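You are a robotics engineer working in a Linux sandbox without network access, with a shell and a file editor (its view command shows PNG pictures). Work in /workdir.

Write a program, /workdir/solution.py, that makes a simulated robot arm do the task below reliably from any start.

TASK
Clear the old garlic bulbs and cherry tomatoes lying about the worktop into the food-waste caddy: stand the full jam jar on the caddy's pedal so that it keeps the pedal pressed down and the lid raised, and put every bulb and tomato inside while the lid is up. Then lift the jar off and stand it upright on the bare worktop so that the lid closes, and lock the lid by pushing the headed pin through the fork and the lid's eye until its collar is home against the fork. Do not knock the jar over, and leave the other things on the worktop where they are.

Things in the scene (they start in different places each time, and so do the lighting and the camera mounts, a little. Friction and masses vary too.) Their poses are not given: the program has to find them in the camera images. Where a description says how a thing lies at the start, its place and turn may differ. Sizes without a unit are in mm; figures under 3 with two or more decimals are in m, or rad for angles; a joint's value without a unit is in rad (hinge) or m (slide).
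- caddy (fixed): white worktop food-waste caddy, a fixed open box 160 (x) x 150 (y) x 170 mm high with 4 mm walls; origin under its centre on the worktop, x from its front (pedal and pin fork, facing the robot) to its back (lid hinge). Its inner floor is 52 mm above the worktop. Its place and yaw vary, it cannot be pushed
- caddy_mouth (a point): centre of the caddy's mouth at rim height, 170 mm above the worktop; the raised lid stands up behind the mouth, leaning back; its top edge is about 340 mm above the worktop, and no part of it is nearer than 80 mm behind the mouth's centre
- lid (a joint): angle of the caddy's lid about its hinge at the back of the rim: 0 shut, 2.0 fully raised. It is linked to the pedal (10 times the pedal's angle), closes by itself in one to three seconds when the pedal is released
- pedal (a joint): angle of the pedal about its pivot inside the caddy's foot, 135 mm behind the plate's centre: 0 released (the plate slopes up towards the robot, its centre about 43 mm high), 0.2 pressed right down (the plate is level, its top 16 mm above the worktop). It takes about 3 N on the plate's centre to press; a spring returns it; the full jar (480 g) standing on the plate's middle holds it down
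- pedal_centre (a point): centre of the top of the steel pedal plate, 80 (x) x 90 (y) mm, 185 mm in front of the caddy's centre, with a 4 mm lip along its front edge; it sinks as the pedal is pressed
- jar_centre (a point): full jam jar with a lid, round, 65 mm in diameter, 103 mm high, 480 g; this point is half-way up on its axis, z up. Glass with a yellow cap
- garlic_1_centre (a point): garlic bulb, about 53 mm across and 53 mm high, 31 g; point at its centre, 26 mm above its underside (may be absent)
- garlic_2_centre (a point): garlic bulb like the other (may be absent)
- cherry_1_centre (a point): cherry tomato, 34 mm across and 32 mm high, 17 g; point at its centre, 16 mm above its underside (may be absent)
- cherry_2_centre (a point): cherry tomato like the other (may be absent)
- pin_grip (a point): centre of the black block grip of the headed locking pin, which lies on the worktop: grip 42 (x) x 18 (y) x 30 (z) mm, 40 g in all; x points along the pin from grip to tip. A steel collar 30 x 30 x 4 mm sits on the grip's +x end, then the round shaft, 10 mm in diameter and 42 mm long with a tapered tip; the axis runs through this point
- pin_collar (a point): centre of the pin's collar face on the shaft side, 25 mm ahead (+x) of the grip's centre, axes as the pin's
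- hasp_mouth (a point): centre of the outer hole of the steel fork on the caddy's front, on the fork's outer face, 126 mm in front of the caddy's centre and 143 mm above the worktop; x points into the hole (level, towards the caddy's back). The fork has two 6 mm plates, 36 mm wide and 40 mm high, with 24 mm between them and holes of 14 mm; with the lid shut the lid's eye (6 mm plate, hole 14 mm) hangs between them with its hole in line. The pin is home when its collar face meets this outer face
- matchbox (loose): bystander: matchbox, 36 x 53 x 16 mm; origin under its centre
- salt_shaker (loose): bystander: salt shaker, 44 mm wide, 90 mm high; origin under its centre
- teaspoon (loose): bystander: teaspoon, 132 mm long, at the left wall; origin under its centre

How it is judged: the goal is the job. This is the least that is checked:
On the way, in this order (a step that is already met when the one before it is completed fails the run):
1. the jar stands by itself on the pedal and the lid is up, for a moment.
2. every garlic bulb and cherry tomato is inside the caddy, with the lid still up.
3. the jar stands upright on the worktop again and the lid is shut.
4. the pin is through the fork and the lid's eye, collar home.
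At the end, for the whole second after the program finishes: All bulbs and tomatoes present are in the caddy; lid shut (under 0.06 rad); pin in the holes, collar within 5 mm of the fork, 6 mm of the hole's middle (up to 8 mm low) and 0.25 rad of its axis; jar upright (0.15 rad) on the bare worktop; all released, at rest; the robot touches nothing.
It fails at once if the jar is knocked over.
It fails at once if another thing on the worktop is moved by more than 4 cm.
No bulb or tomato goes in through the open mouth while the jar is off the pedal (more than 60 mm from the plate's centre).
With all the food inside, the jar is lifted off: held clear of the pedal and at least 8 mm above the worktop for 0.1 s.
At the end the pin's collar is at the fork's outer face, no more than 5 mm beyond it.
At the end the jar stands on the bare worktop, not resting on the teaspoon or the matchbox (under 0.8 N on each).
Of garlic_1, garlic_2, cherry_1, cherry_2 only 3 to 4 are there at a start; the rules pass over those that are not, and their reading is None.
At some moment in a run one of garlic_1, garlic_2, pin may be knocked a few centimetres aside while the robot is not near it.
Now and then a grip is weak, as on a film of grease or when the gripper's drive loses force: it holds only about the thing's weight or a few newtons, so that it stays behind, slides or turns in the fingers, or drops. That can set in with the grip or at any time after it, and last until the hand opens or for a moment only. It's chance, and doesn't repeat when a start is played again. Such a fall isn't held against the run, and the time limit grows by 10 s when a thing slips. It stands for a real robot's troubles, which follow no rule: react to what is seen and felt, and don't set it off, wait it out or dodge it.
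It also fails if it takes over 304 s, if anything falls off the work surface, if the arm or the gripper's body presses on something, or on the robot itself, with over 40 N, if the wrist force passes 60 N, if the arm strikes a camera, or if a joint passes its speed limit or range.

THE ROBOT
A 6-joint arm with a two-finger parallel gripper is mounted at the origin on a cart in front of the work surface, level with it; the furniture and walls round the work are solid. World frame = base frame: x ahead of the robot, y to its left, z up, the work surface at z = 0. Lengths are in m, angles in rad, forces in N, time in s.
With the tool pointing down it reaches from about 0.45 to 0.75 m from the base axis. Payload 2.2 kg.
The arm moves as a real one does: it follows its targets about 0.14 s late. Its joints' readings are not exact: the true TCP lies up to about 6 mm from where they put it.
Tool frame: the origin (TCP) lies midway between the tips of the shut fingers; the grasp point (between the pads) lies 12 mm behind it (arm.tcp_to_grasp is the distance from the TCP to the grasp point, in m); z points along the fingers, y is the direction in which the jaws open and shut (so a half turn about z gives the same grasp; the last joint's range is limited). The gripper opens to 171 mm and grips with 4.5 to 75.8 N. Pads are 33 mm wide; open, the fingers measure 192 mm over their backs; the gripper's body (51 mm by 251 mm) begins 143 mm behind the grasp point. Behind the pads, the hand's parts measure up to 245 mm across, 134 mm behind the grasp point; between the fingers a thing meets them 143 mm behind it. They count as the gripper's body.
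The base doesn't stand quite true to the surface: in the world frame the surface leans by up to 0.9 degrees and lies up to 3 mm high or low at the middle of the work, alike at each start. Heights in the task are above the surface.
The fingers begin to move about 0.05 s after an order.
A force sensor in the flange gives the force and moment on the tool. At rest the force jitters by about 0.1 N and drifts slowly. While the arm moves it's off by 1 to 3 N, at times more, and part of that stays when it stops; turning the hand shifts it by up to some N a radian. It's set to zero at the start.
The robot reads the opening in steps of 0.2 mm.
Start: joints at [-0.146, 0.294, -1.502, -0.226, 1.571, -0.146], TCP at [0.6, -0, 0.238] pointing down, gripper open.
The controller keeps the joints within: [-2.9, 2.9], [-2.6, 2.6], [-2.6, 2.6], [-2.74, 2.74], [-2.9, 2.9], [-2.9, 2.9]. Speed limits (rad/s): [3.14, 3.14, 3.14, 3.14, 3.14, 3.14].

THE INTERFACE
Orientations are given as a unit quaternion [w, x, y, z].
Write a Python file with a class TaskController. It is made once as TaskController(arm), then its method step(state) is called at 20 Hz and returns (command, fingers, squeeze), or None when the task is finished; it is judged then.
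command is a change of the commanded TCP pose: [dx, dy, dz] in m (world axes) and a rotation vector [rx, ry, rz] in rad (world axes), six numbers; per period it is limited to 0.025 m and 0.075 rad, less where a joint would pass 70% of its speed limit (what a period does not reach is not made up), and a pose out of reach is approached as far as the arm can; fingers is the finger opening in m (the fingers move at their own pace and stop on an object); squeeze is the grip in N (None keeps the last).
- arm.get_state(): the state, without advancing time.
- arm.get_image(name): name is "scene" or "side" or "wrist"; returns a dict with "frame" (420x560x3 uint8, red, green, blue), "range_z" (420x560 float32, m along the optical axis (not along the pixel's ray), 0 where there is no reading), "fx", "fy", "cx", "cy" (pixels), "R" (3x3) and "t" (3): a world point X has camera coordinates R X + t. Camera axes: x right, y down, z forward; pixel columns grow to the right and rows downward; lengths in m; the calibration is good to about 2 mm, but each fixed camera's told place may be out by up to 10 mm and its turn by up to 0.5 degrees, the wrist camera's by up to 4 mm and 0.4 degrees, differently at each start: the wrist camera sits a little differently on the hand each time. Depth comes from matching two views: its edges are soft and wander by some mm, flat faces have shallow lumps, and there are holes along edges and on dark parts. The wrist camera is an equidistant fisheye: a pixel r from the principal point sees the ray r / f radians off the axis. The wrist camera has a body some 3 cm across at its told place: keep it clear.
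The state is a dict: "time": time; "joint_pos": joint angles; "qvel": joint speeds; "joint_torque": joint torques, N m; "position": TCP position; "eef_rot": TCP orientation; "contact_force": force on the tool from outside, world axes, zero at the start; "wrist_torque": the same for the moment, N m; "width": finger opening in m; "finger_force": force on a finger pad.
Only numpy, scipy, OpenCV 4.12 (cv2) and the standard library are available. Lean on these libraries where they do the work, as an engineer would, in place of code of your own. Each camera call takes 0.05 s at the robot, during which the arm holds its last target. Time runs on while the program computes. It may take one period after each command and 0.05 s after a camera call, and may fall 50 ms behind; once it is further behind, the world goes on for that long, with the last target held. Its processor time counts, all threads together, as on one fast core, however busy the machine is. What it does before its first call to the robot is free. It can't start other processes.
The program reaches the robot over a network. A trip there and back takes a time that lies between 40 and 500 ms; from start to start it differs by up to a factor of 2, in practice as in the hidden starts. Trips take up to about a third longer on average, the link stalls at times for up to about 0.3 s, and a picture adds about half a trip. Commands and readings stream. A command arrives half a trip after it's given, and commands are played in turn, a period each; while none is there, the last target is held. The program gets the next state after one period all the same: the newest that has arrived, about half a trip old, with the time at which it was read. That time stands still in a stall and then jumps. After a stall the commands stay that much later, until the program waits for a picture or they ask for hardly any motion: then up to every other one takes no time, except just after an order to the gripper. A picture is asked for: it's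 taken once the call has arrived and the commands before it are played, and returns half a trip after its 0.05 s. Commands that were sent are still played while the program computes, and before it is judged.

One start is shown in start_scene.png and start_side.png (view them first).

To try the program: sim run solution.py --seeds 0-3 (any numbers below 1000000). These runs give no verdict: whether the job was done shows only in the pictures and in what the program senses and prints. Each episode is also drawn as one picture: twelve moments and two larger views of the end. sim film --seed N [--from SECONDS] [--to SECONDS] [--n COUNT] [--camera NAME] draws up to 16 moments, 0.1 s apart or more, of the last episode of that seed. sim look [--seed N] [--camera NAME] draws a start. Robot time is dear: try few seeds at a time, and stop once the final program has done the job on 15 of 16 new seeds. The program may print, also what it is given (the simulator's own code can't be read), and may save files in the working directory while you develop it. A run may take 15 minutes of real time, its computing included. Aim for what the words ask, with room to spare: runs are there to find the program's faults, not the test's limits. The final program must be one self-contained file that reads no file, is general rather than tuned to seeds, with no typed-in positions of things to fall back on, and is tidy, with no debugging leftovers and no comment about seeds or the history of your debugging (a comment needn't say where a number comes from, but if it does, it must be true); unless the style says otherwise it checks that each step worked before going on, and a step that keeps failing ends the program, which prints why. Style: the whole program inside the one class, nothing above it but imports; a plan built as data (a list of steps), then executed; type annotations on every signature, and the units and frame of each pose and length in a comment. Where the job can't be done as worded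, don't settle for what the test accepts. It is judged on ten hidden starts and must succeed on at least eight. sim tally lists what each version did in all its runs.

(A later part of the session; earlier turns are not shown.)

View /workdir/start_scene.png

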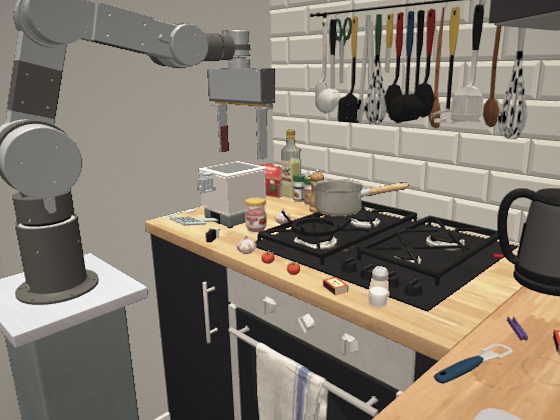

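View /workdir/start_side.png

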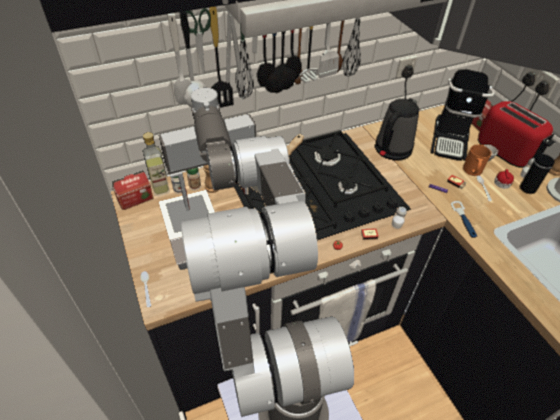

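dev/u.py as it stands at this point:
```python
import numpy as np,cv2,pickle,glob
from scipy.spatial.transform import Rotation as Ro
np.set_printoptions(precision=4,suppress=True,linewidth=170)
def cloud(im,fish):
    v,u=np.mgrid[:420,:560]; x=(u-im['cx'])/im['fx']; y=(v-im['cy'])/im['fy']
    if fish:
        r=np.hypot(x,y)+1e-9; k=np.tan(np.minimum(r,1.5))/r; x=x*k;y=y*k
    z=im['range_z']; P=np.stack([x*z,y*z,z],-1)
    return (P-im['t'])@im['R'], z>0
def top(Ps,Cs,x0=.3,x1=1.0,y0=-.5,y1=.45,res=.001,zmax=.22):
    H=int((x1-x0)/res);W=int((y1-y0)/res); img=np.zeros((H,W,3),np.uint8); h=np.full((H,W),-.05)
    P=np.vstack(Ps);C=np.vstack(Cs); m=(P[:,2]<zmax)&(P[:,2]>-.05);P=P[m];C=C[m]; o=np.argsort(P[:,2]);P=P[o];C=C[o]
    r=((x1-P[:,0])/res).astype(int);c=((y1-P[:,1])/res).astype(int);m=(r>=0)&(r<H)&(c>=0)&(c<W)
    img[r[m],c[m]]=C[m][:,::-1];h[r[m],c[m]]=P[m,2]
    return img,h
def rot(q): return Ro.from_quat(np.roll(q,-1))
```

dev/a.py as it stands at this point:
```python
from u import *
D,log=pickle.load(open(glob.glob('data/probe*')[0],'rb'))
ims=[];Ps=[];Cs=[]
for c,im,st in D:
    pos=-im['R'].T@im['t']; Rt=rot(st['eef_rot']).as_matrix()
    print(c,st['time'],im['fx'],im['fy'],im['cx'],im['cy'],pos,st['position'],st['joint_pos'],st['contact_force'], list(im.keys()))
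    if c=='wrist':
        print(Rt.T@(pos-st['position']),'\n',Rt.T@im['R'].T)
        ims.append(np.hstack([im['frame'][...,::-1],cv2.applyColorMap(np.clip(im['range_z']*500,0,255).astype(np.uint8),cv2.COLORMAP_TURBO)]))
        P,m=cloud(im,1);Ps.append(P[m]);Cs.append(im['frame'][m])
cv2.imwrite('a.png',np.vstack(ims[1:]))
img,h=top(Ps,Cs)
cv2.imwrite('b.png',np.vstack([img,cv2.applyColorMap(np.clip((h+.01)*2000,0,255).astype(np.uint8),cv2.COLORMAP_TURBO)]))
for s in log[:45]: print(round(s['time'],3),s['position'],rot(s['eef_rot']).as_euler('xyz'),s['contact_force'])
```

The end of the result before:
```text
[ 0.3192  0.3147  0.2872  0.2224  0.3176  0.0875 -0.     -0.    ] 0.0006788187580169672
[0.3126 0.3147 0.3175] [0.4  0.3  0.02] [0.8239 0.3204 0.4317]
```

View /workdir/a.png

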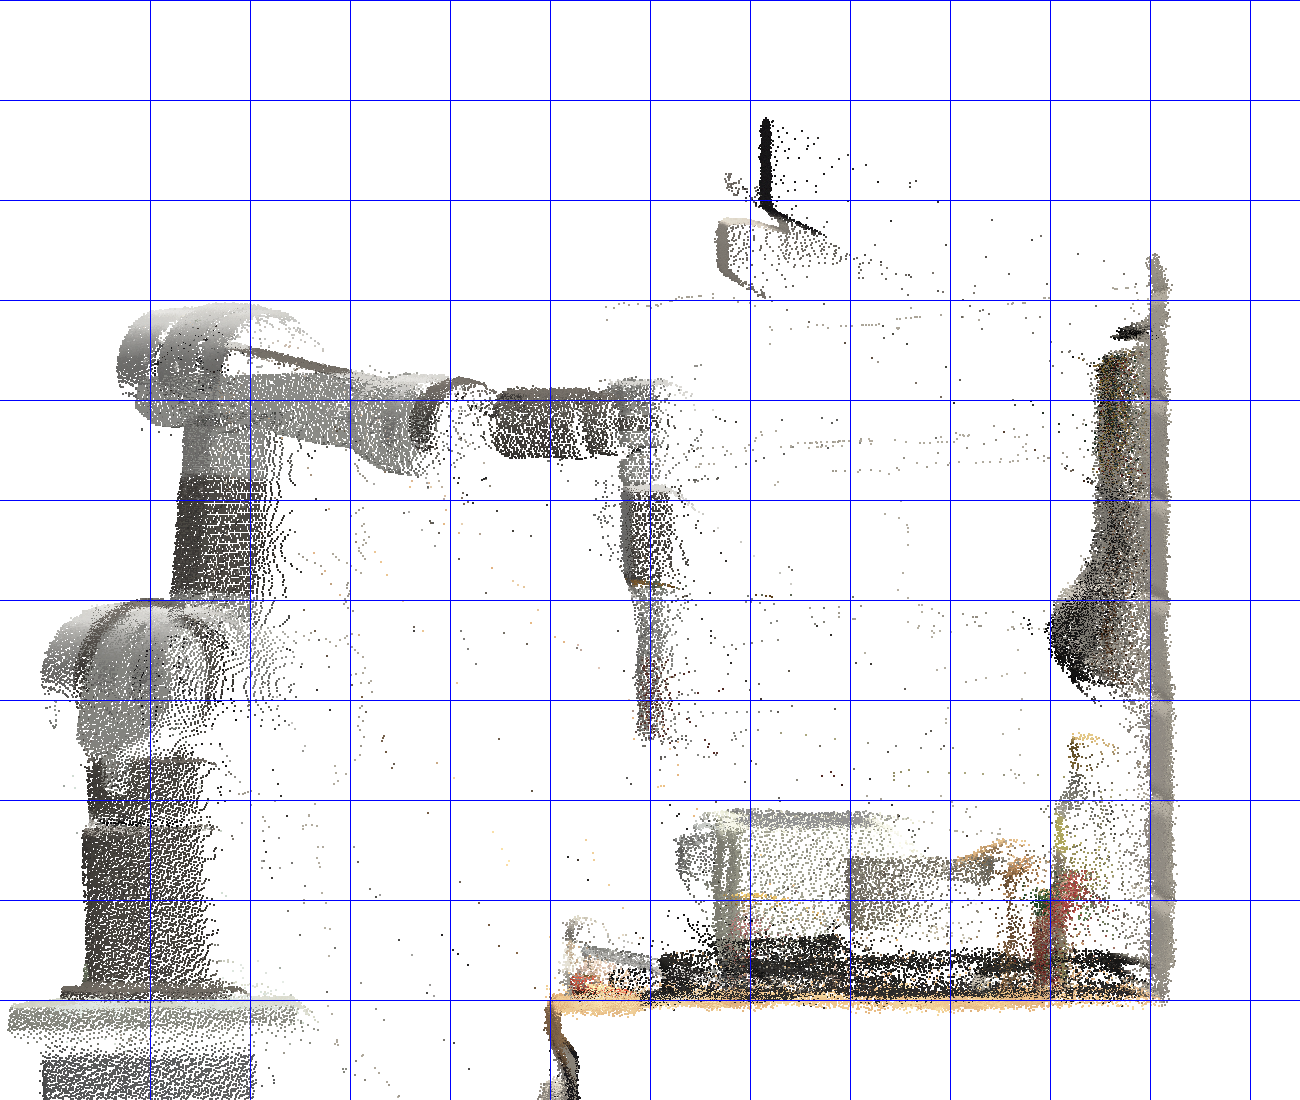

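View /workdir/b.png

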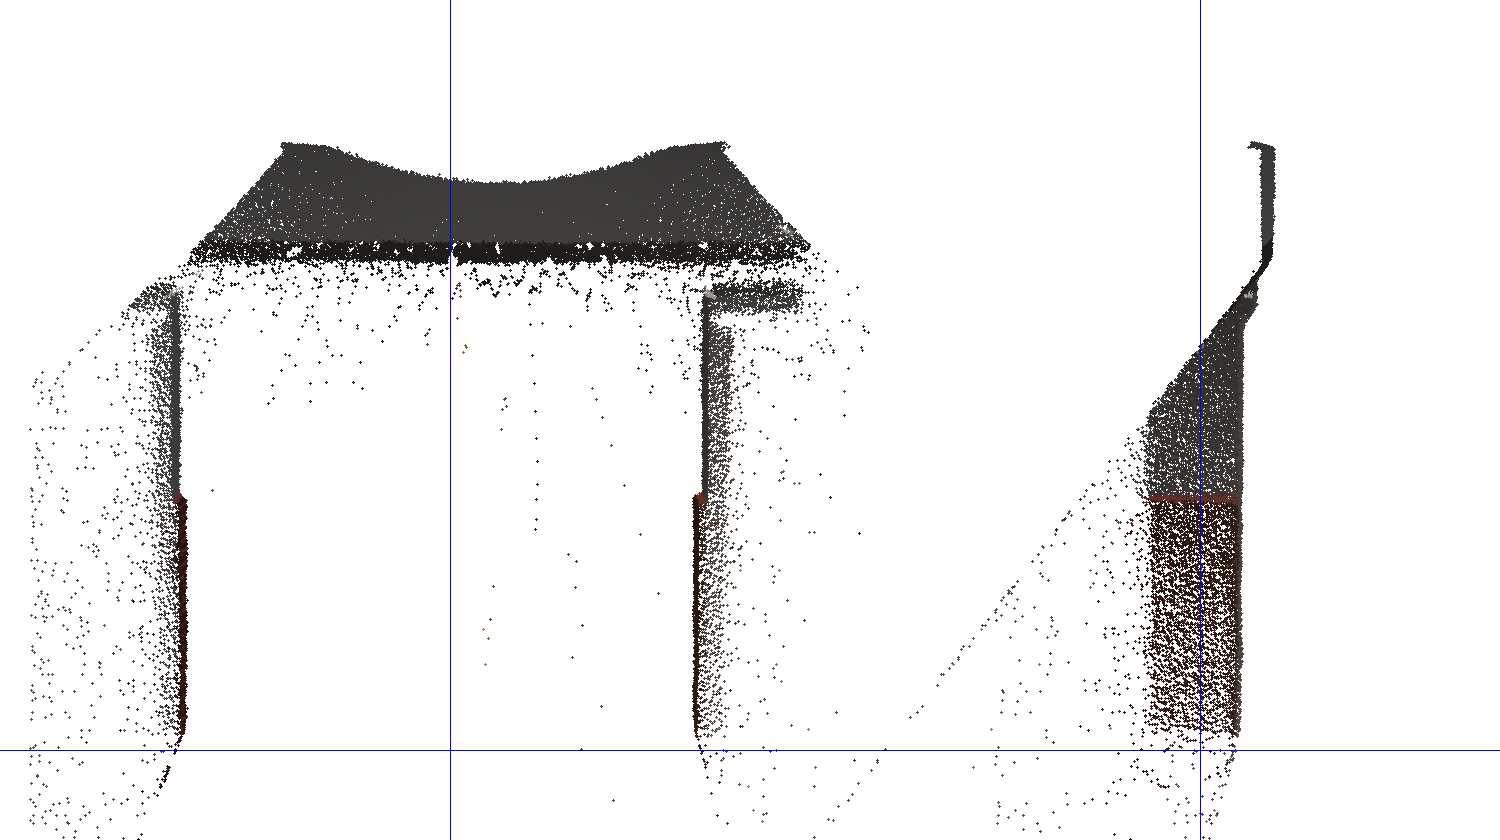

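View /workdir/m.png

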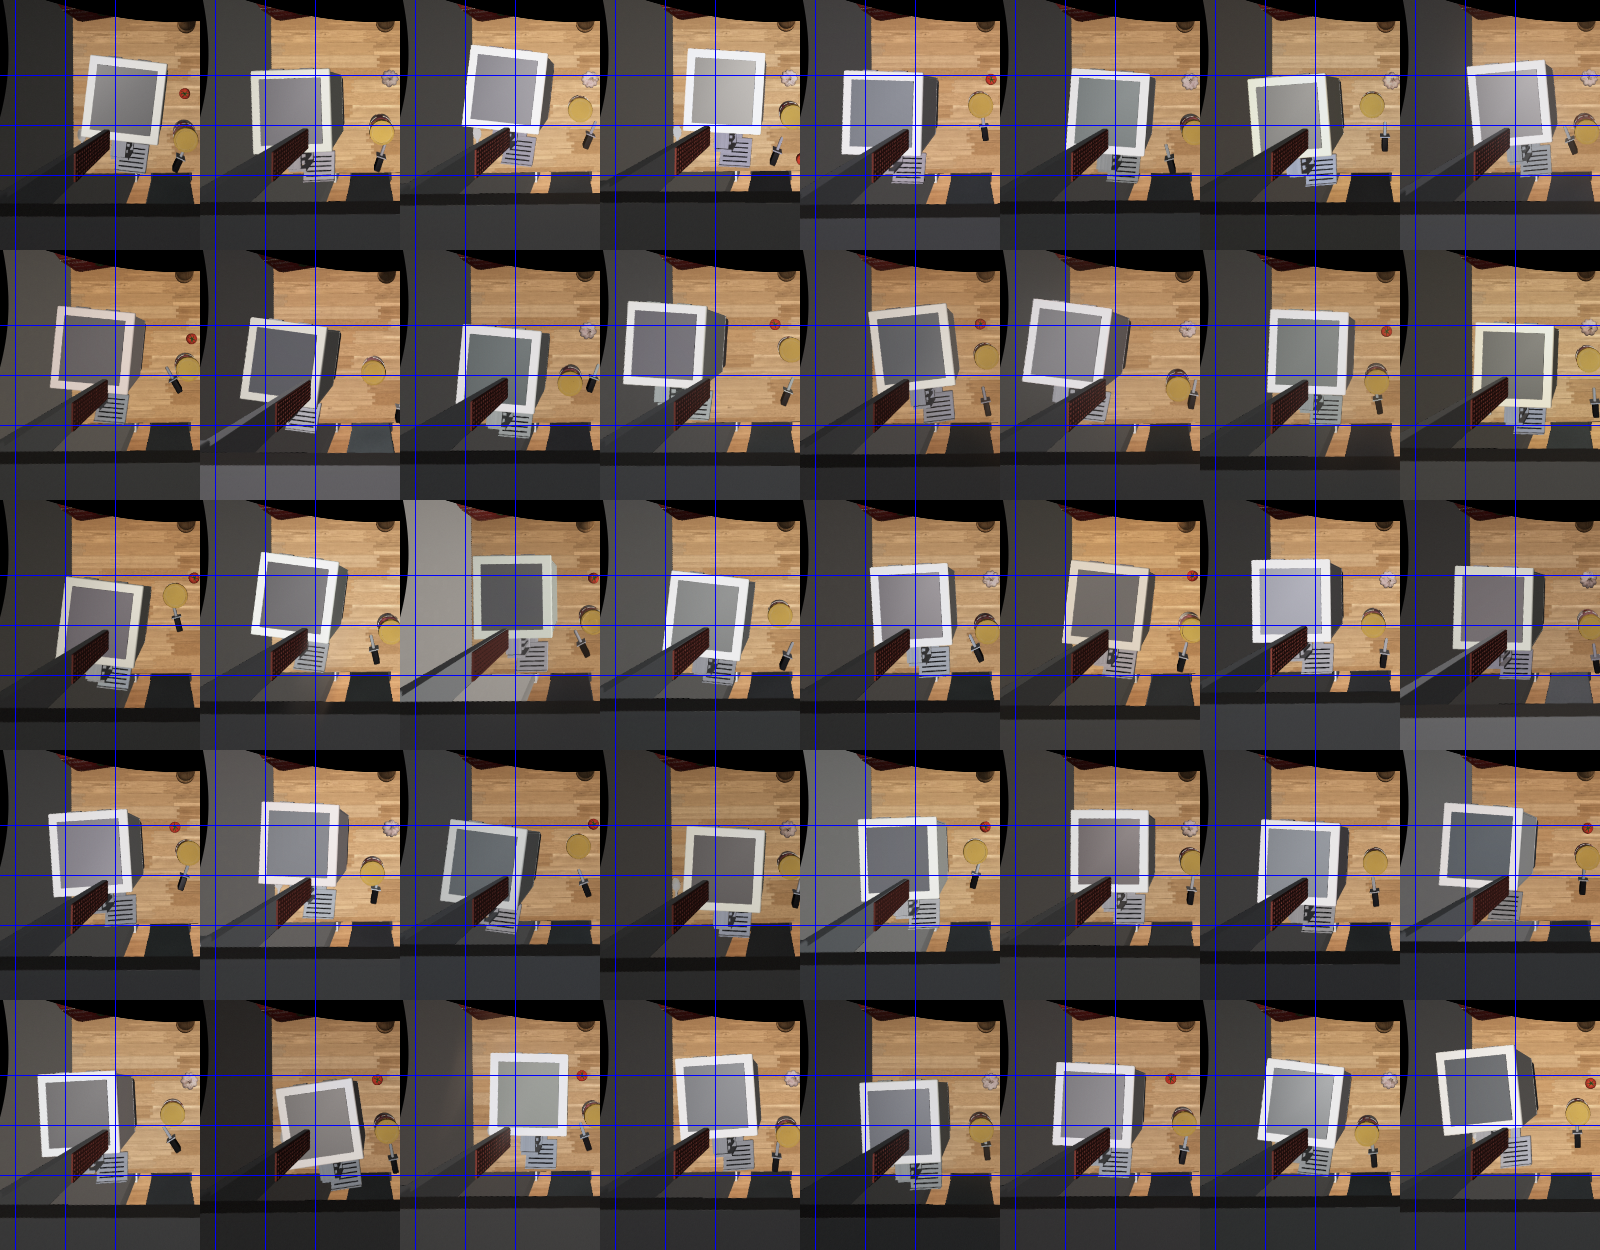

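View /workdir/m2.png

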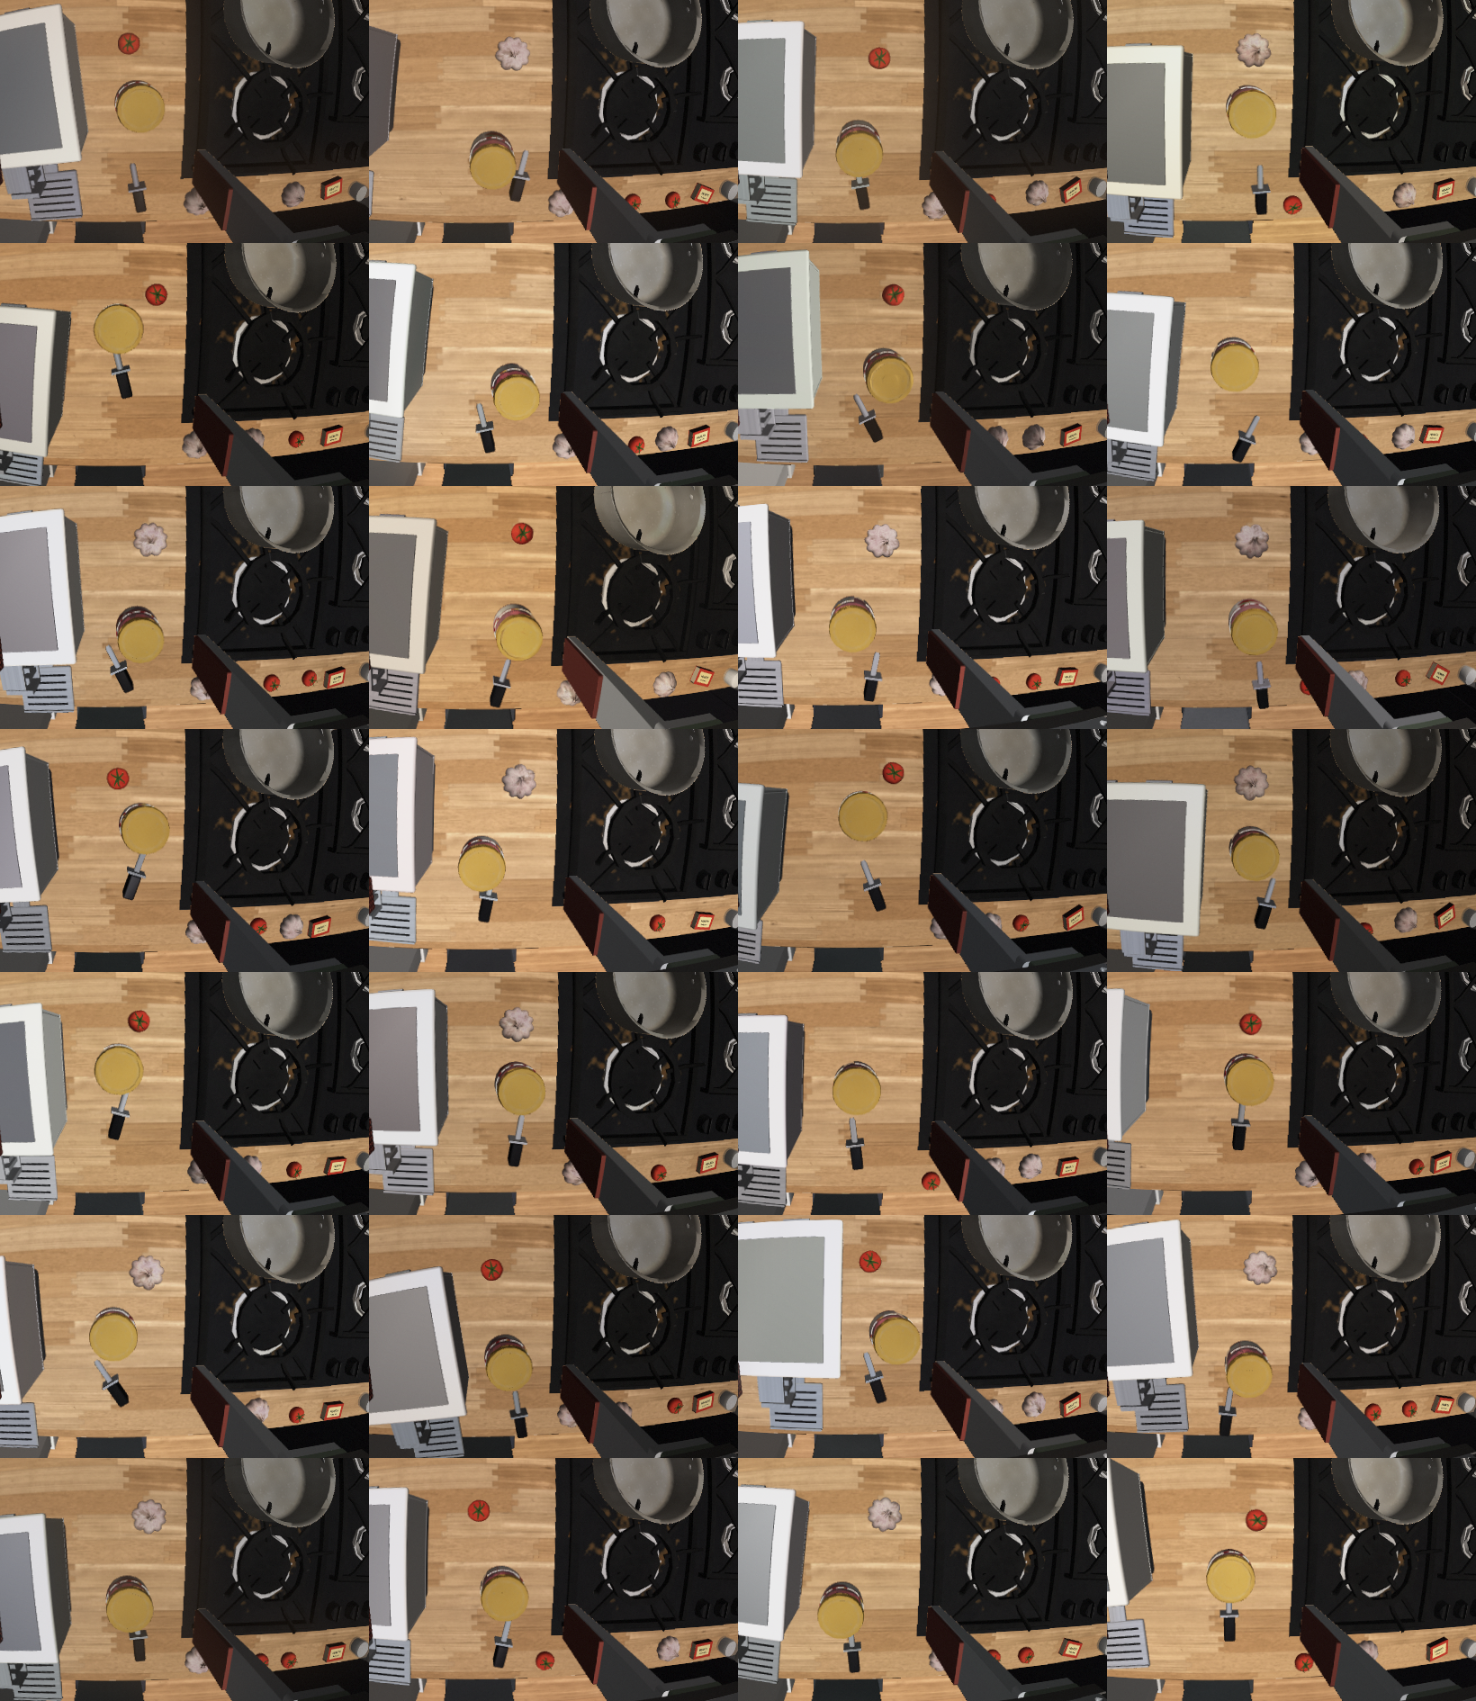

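```bash
cd /workdir; cat > dev/probe2.py <<'E'
import numpy as np, pickle, time
from scipy.spatial.transform import Rotation as Ro
class TaskController:
    def __init__(s, arm):
        s.arm=arm; s.g=s.run(); s.log=[]; s.w=.171; s.f=20; s.p=np.array([.6,0,.238]); s.r=Ro.identity(); s.tag=''
    def step(s, st):
        s.st=st; s.log.append((s.tag,s.p.copy(),st))
        return next(s.g,None)
    def wait(s,n):
        for i in range(n): yield ([0]*6,s.w,s.f)
    def mv(s,p,r=None,v=.15,wait=12):
        r=s.r if r is None else r
        d=np.array(p)-s.p; rv=(r*s.r.inv()).as_rotvec(); n=int(max(np.linalg.norm(d)/v,np.linalg.norm(rv)/.6)*20)+1
        u=np.linspace(0,1,n+1); u=np.diff(u*u*(3-2*u))
        for k in u:
            s.p=s.p+d*k
            yield (list(d*k)+list(rv*k),s.w,s.f)
        s.r=r
        yield from s.wait(wait)
    def snap(s): s.D.append(('wrist',s.arm.get_image('wrist'),s.arm.get_state()))
    def run(s):
        s.D=[]; s.w=0; s.tag='close'
        yield from s.mv((.44,.04,.2)); s.snap()
        yield from s.mv((.44,.04,.012)); s.tag='press'
        f0=s.st['contact_force'][2]
        while s.st['contact_force'][2]-f0<6 and s.p[2]>-.015:
            s.p[2]-=.0003; yield ([0,0,-.0003,0,0,0],s.w,s.f)
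        for i in range(25):
            if s.st['contact_force'][2]>35: break
            yield from s.wait(1)
        s.tag='up'
        yield from s.mv((.44,.04,.06)); s.w=.05
        Z=lambda a:Ro.from_euler('z',a)
        yield from s.mv((.44,-.036,.1),Z(.07)); s.snap()
        yield from s.mv((.468,-.036,.06),wait=0)
        yield from s.mv((.468,-.036,.011),v=.05); s.tag='grip'; s.w=0; s.f=40
        yield from s.wait(20); s.snap(); s.tag='lift'
        yield from s.mv((.468,-.036,.14)); s.snap()
        ax=np.array([np.cos(.14),np.sin(.14),0]); m=np.array([.525,.165,.138])
        yield from s.mv(m-ax*.10,Z(.14)); s.snap()
        yield from s.mv(m-ax*.08); s.snap()
        yield from s.mv(m-ax*.08,Z(.14)*Ro.from_euler('x',.35)); s.snap()
        pickle.dump((s.D,s.log),open('data/p2.pkl','wb'))
E
sim run dev/probe2.py --seeds 1; cat > dev/a.py <<'E'
from u import *
D,log=pickle.load(open('data/p2.pkl','rb'))
for i,(t,p,s) in enumerate(log):
    if t in('press','grip') or i<30 and i%2==0 or t=='lift' and i%4==0: print(t,round(s['time'],2),p,s['position']-p,s['contact_force'].round(1),round(s['width'],4),round(s['finger_force'],1),s['joint_pos'][2].round(2))
o=[]
for c,im,st in D[1:]:
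    z=im['range_z'];f=lambda a:cv2.resize(a[90:300,180:380],None,fx=2.4,fy=2.4,interpolation=cv2.INTER_CUBIC)
    o.append(np.hstack([f(im['frame'][...,::-1]),f(cv2.applyColorMap(np.clip((z-.19)*(1400 if len(o)<1 else 2500),0,255).astype(np.uint8),cv2.COLORMAP_TURBO))]))
cv2.imwrite('a.png',np.vstack([np.hstack(o[i*2:i*2+2]) for i in range(3)]))
E
python3 dev/a.py
```

View /workdir/a.png

```text
seed 1: ran (19.69 s)
  peaks (forces smoothed over 0.04 s; joint_speed as a share of its limit): {'wrist_N': 57.71, 'joint_speed': 0.33}
seed 1 drawn, picture: /workdir/pics/film_2_1.png
1 run
 0.0 [0.6   0.    0.238] [-0.0024  0.0004 -0.0055] [0. 0. 0.] 0.1713 0.0 -1.5
close 0.05 [0.5966 0.0009 0.2372] [ 0.001  -0.0005 -0.0046] [ 0.  -0.1  0.2] 0.1713 0.0 -1.5
close 0.15 [0.5872 0.0032 0.235 ] [ 0.0104 -0.0028 -0.0024] [ 0.3  0.1 -0. ] 0.1693 0.0 -1.5
close 0.25 [0.573  0.0067 0.2316] [ 0.0234 -0.0063  0.0019] [ 1.3 -0.1 -0.6] 0.1587 0.0 -1.51
close 0.35 [0.5554 0.0112 0.2274] [ 0.0343 -0.009   0.0062] [1.  0.1 1.1] 0.1462 0.0 -1.55
close 0.45 [0.5356 0.0161 0.2227] [ 0.0417 -0.0108  0.0084] [0.6 0.  0.6] 0.1336 0.0 -1.6
close 0.55 [0.5148 0.0213 0.2178] [ 0.0462 -0.0119  0.0098] [1.1 0.9 1. ] 0.1209 0.0 -1.67
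close 0.65 [0.4943 0.0264 0.2129] [ 0.0478 -0.0122  0.0107] [ 0.7  0.4 -0.8] 0.1083 0.0 -1.75
close 0.75 [0.4754 0.0311 0.2084] [ 0.0464 -0.0118  0.0109] [ 0.6  0.9 -1.7] 0.0954 0.0 -1.84
close 0.85 [0.4594 0.0352 0.2046] [ 0.0419 -0.0107  0.0102] [-0.4 -0.3 -0. ] 0.0827 0.0 -1.92
close 0.95 [0.4475 0.0381 0.2018] [ 0.0345 -0.0088  0.0088] [ 0.   0.4 -0.1] 0.0701 0.0 -1.99
close 1.05 [0.4409 0.0398 0.2002] [ 0.0241 -0.0061  0.0066] [-0.9 -0.2  0.6] 0.0574 0.0 -2.05
close 1.15 [0.44 0.04 0.2 ] [ 0.0115 -0.003   0.0038] [-1.1  0.1 -1. ] 0.0447 0.0 -2.1
close 1.25 [0.44 0.04 0.2 ] [ 0.0031 -0.0008  0.0019] [-0.7  0.3  0. ] 0.0319 0.0 -2.13
close 1.35 [0.44 0.04 0.2 ] [ 0.0007 -0.0002  0.0014] [ 0.  -0.1  0.4] 0.0192 0.0 -2.14
press 3.87 [0.44   0.04   0.0117] [ 0.0004 -0.      0.0011] [ 0.2  0.7 -0.6] 0.0005 0.0 -2.43
press 3.92 [0.44   0.04   0.0114] [ 0.0003 -0.      0.0014] [ 0.2  0.9 -0.2] 0.0005 0.0 -2.43
press 3.97 [0.44   0.04   0.0111] [ 0.0003 -0.      0.0016] [ 0.5  0.5 -0.2] 0.0005 0.0 -2.43
press 4.02 [0.44   0.04   0.0108] [ 0.0003 -0.      0.002 ] [ 0.1  0.6 -0.3] 0.0005 0.0 -2.43
press 4.07 [0.44   0.04   0.0105] [ 0.0005 -0.      0.0024] [ 0.5  0.9 -0.1] 0.0005 0.0 -2.43
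press 4.12 [0.44   0.04   0.0102] [ 0.0007 -0.      0.0027] [0.4 0.7 0.1] 0.0005 0.0 -2.43
press 4.17 [0.44   0.04   0.0099] [ 0.0007 -0.0001  0.0027] [-0.1  0.5 -0.4] 0.0005 0.0 -2.43
press 4.22 [0.44   0.04   0.0096] [ 0.0005 -0.      0.0025] [ 0.   0.1 -0.2] 0.0005 0.0 -2.43
press 4.27 [0.44   0.04   0.0093] [ 0.0003 -0.      0.0023] [ 0.1  0.3 -0.1] 0.0005 0.0 -2.43
press 4.32 [0.44  0.04  0.009] [0.0002 0.     0.0021] [ 0.2  0.3 -0. ] 0.0005 0.0 -2.43
press 4.37 [0.44   0.04   0.0087] [0.0001 0.     0.002 ] [-0.1  0.2  0.2] 0.0005 0.0 -2.43
press 4.42 [0.44   0.04   0.0084] [ 0.0001 -0.      0.002 ] [0.1 0.2 0.1] 0.0005 0.0 -2.43
press 4.47 [0.44   0.04   0.0081] [0.0001 0.     0.002 ] [-0.1  0.4 -0.3] 0.0005 0.0 -2.43
press 4.52 [0.44   0.04   0.0078] [0.0001 0.     0.002 ] [ 0.2  0.2 -0.1] 0.0005 0.0 -2.43
press 4.57 [0.44   0.04   0.0075] [0.0001 0.     0.0019] [ 0.   0.4 -0.2] 0.0005 0.0 -2.43
press 4.62 [0.44   0.04   0.0072] [0.0001 0.     0.0019] [-0.   0.1 -0. ] 0.0005 0.0 -2.43
press 4.67 [0.44   0.04   0.0069] [0.0001 0.     0.0019] [-0.1 -0.1 -0. ] 0.0005 0.0 -2.43
press 4.72 [0.44   0.04   0.0066] [0.     0.     0.0019] [-0.1  0.3 -0.1] 0.0005 0.0 -2.43
press 4.77 [0.44   0.04   0.0063] [0.     0.     0.0019] [-0.   0.7  0. ] 0.0005 0.0 -2.43
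press 4.82 [0.44  0.04  0.006] [0.     0.     0.0019] [0.1 0.7 0.1] 0.0005 0.0 -2.43
press 4.87 [0.44   0.04   0.0057] [0.     0.     0.0019] [0.4 0.1 0.3] 0.0005 0.0 -2.43
press 4.92 [0.44   0.04   0.0054] [0.     0.     0.0019] [0.2 0.2 0. ] 0.0005 0.0 -2.43
press 4.97 [0.44   0.04   0.0051] [0.     0.     0.0019] [-0.1 -0.1  0.1] 0.0005 0.0 -2.43
press 5.02 [0.44   0.04   0.0048] [0.     0.     0.0019] [-0.   0.   0.4] 0.0005 0.0 -2.43
press 5.07 [0.44   0.04   0.0045] [0.     0.     0.0019] [-0.  -0.2  0.5] 0.0005 0.0 -2.43
press 5.12 [0.44   0.04   0.0042] [0.     0.     0.0019] [0.2 0.2 0.7] 0.0005 0.0 -2.43
press 5.17 [0.44   0.04   0.0039] [0.     0.     0.0019] [-0.   0.3  0.4] 0.0005 0.0 -2.43
press 5.22 [0.44   0.04   0.0036] [0.     0.     0.0019] [0.1 0.5 0.6] 0.0005 0.0 -2.43
press 5.27 [0.44   0.04   0.0033] [0.     0.     0.0019] [0.  0.7 0.5] 0.0005 0.0 -2.43
press 5.32 [0.44  0.04  0.003] [0.     0.     0.0019] [0.1 0.3 1. ] 0.0005 0.0 -2.43
press 5.37 [0.44   0.04   0.0027] [0.     0.     0.0019] [0.1 0.4 0.8] 0.0005 0.0 -2.43
press 5.42 [0.44   0.04   0.0024] [0.     0.     0.0019] [0.3 0.3 0.4] 0.0005 0.0 -2.43
press 5.47 [0.44   0.04   0.0021] [0.     0.     0.0019] [-0.1  0.3  0.6] 0.0005 0.0 -2.43
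press 5.52 [0.44   0.04   0.0018] [0.     0.     0.0019] [ 0.2 -0.   0.9] 0.0005 0.0 -2.43
press 5.57 [0.44   0.04   0.0015] [0.     0.     0.0019] [0.4 0.5 0.9] 0.0005 0.0 -2.43
press 5.62 [0.44   0.04   0.0012] [0.     0.     0.0019] [-0.2  0.4  0.5] 0.0005 0.0 -2.43
press 5.67 [0.44   0.04   0.0009] [0.     0.     0.0019] [-0.4  0.   0.6] 0.0005 0.0 -2.43
press 5.72 [0.44   0.04   0.0006] [0.     0.     0.0019] [-0.3  0.3  0.3] 0.0005 0.0 -2.43
press 5.77 [0.44   0.04   0.0003] [0.     0.     0.0019] [-0.4  0.3  0.5] 0.0005 0.0 -2.43
press 5.82 [0.44 0.04 0.  ] [0.     0.     0.0019] [-0.1  0.1  0.3] 0.0005 0.0 -2.43
press 5.87 [ 0.44    0.04   -0.0003] [0.     0.     0.0019] [0.3 0.2 0.6] 0.0005 0.0 -2.43
press 5.92 [ 0.44    0.04   -0.0006] [0.     0.     0.0019] [-0.3 -0.1  0.3] 0.0005 0.0 -2.43
press 5.97 [ 0.44    0.04   -0.0009] [0.     0.     0.0019] [-0.7  0.4  0.4] 0.0005 0.0 -2.43
press 6.02 [ 0.44    0.04   -0.0012] [0.     0.     0.0019] [-0.2  0.5  0.2] 0.0005 0.0 -2.43
press 6.07 [ 0.44    0.04   -0.0015] [0.     0.     0.0019] [-0.1  0.2  0.4] 0.0005 0.0 -2.43
press 6.12 [ 0.44    0.04   -0.0018] [0.     0.     0.0019] [-0.1  0.4  0.4] 0.0005 0.0 -2.43
press 6.17 [ 0.44    0.04   -0.0021] [0.     0.     0.0019] [-0.3 -0.1  0.3] 0.0005 0.0 -2.43
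press 6.22 [ 0.44    0.04   -0.0024] [0.     0.     0.0019] [-0.4  0.4  0.5] 0.0005 0.0 -2.43
press 6.27 [ 0.44    0.04   -0.0027] [0.     0.     0.0019] [-0.6  0.4  0.4] 0.0005 0.0 -2.43
press 6.32 [ 0.44   0.04  -0.003] [0.     0.     0.0019] [-0.6  0.2  0. ] 0.0005 0.1 -2.43
press 6.37 [ 0.44    0.04   -0.0033] [0.0001 0.     0.0021] [-8.1  0.4 11.7] 0.0005 5.9 -2.43
press 6.42 [ 0.44    0.04   -0.0033] [0.0001 0.     0.0021] [-15.1   1.1  23.5] 0.0005 11.7 -2.43
press 6.47 [ 0.44    0.04   -0.0033] [0.0001 0.     0.0021] [-19.9   1.6  31.2] 0.0005 15.6 -2.43
press 6.52 [ 0.44    0.04   -0.0033] [0.0001 0.     0.0021] [-25.1   1.6  39.4] 0.0005 19.7 -2.43
grip 10.98 [ 0.468 -0.036  0.011] [ 0.0002 -0.0001  0.0008] [0.6 0.4 0.2] 0.0499 0.0 -2.33
grip 11.03 [ 0.468 -0.036  0.011] [ 0.0002 -0.      0.0007] [0.6 0.6 0.4] 0.0499 0.0 -2.33
grip 11.08 [ 0.468 -0.036  0.011] [ 0.0001 -0.      0.0007] [0.3 0.7 0.7] 0.0499 0.0 -2.33
grip 11.13 [ 0.468 -0.036  0.011] [ 0.0001 -0.      0.0006] [0.5 0.6 0.5] 0.0479 0.0 -2.33
grip 11.18 [ 0.468 -0.036  0.011] [ 0.0001 -0.      0.0006] [0.6 0.4 0.1] 0.0432 0.0 -2.33
grip 11.23 [ 0.468 -0.036  0.011] [ 0.0001 -0.      0.0005] [0.5 0.2 0.2] 0.0373 0.0 -2.33
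grip 11.28 [ 0.468 -0.036  0.011] [ 0.0001 -0.      0.0005] [0.8 0.2 0.2] 0.0312 0.0 -2.33
grip 11.33 [ 0.468 -0.036  0.011] [0.     0.     0.0005] [0.5 0.4 0.1] 0.0249 0.0 -2.33
grip 11.38 [ 0.468 -0.036  0.011] [0.     0.     0.0005] [0.9 0.3 0.2] 0.0185 0.0 -2.33
grip 11.43 [ 0.468 -0.036  0.011] [ 0.0001 -0.      0.0005] [0.3 0.4 0.1] 0.0179 40.0 -2.33
grip 11.48 [ 0.468 -0.036  0.011] [ 0.0001 -0.      0.0005] [0.7 0.2 0.3] 0.0179 40.0 -2.33
grip 11.53 [ 0.468 -0.036  0.011] [ 0.0001 -0.      0.0005] [0.8 0.1 0.2] 0.0179 40.0 -2.33
grip 11.58 [ 0.468 -0.036  0.011] [0.0001 0.     0.0005] [1.  0.4 0.4] 0.0179 39.9 -2.33
grip 11.63 [ 0.468 -0.036  0.011] [0.     0.     0.0005] [0.5 0.5 0.5] 0.0181 7.2 -2.33
grip 11.68 [ 0.468 -0.036  0.011] [0.0001 0.     0.0005] [0.6 0.1 0.1] 0.0181 2.4 -2.33
grip 11.73 [ 0.468 -0.036  0.011] [0.0001 0.     0.0005] [ 0.5  0.4 -0. ] 0.0181 2.0 -2.33
grip 11.78 [ 0.468 -0.036  0.011] [0.0001 0.     0.0005] [0.5 0.2 0. ] 0.0181 2.0 -2.33
grip 11.83 [ 0.468 -0.036  0.011] [0.     0.     0.0005] [0.5 0.4 0.2] 0.0181 2.0 -2.33
grip 11.88 [ 0.468 -0.036  0.011] [0.0001 0.     0.0005] [0.5 0.4 0.1] 0.0181 2.0 -2.33
grip 11.93 [ 0.468 -0.036  0.011] [0.0001 0.     0.0005] [0.6 0.3 0.2] 0.0181 2.0 -2.33
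lift 12.2 [ 0.468  -0.036   0.0122] [ 0.      0.     -0.0007] [ 0.7  0.5 -0.1] 0.0181 2.0 -2.33
lift 12.4 [ 0.468  -0.036   0.0353] [-0.0005  0.0001 -0.0238] [ 1.1 -0.3 -0.3] 0.0181 2.0 -2.33
lift 12.6 [ 0.468  -0.036   0.0755] [-0.0029  0.0008 -0.0475] [ 0.1  0.8 -0.8] 0.0181 2.0 -2.33
lift 12.8 [ 0.468  -0.036   0.1157] [-0.0016  0.0004 -0.049 ] [ 0.7  0.1 -0.2] 0.0009 0.0 -2.3
lift 13.0 [ 0.468  -0.036   0.1388] [-0.0007  0.0002 -0.0304] [ 0.2 -0.9  1.3] 0.0005 0.0 -2.25
lift 13.2 [ 0.468 -0.036  0.14 ] [-0.0001  0.0001 -0.0037] [-0.1  0.3  1.8] 0.0005 0.0 -2.21
lift 13.4 [ 0.468 -0.036  0.14 ] [-0.0015  0.0004 -0.0008] [ 0.1  0.1 -0.3] 0.0005 0.0 -2.2
lift 13.6 [ 0.468 -0.036  0.14 ] [-0.0006  0.0001 -0.0001] [0.6 0.3 0.2] 0.0005 0.0 -2.19
lift 14.02 [ 0.4665 -0.0291  0.1399] [ 0.0015 -0.0069  0.0004] [ 0.5  0.5 -0.5] 0.0005 0.0 -2.19
lift 14.22 [ 0.4605 -0.0026  0.1396] [ 0.0068 -0.0289  0.0008] [ 0.9 -1.1  0.3] 0.0005 0.0 -2.2
lift 14.42 [0.4518 0.0361 0.1392] [ 0.0097 -0.0439  0.0007] [ 0.1 -0.5 -0.7] 0.0005 0.0 -2.22
lift 14.62 [0.4422 0.0789 0.1388] [ 0.0113 -0.0498  0.0012] [ 0.4  0.5 -0.1] 0.0005 0.0 -2.24
lift 14.82 [0.4335 0.1177 0.1384] [ 0.0105 -0.0462  0.0013] [ 0.4 -0.1 -0.2] 0.0005 0.0 -2.26
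lift 15.02 [0.4275 0.1441 0.1381] [ 0.0074 -0.0329  0.0013] [ 0.2 -0.6  0.3] 0.0005 0.0 -2.26
lift 15.22 [0.426 0.151 0.138] [ 0.0016 -0.0108  0.0007] [-0.3  1.2 -0.9] 0.0005 0.0 -2.26
lift 15.42 [0.426 0.151 0.138] [-0.0002 -0.0006  0.0005] [0.8 0.3 0.3] 0.0005 0.0 -2.25
lift 15.62 [0.426 0.151 0.138] [ 0.     -0.0004  0.0005] [0.7 0.1 0. ] 0.0005 0.0 -2.25
lift 16.02 [0.4311 0.1518 0.138 ] [-0.0051 -0.0008  0.0005] [0.3 0.2 0.1] 0.0005 0.0 -2.25
lift 16.23 [0.4458 0.1538 0.138 ] [-0.0166 -0.002   0.0007] [-3.1  0.5 -0.3] 0.0005 0.0 -2.24
lift 16.43 [0.4458 0.1538 0.138 ] [-0.0006  0.     -0.0002] [ 1.1 -0.  -0.4] 0.0005 0.0 -2.19
lift 16.62 [0.4458 0.1538 0.138 ] [-0.0005  0.0002 -0.0001] [0.2 0.7 0.1] 0.0005 0.0 -2.19
lift 17.03 [0.4458 0.1538 0.138 ] [-0.      0.      0.0005] [0.3 0.2 0.3] 0.0005 0.0 -2.19
lift 17.23 [0.4458 0.1538 0.138 ] [0.0007 0.0011 0.0013] [0.5 1.7 0.3] 0.0005 0.0 -2.19
lift 17.43 [0.4458 0.1538 0.138 ] [0.0005 0.0003 0.001 ] [ 0.2  0.4 -0.3] 0.0005 0.0 -2.21
lift 17.63 [0.4458 0.1538 0.138 ] [ 0.0007 -0.0016  0.0008] [ 0.5 -1.  -1.5] 0.0005 0.0 -2.22
lift 17.83 [0.4458 0.1538 0.138 ] [ 0.0006 -0.0012  0.001 ] [ 0.5  0.3 -0.9] 0.0005 0.0 -2.22
lift 18.03 [0.4458 0.1538 0.138 ] [0.0001 0.     0.0008] [ 0.5 -0.2 -0.9] 0.0005 0.0 -2.22
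```

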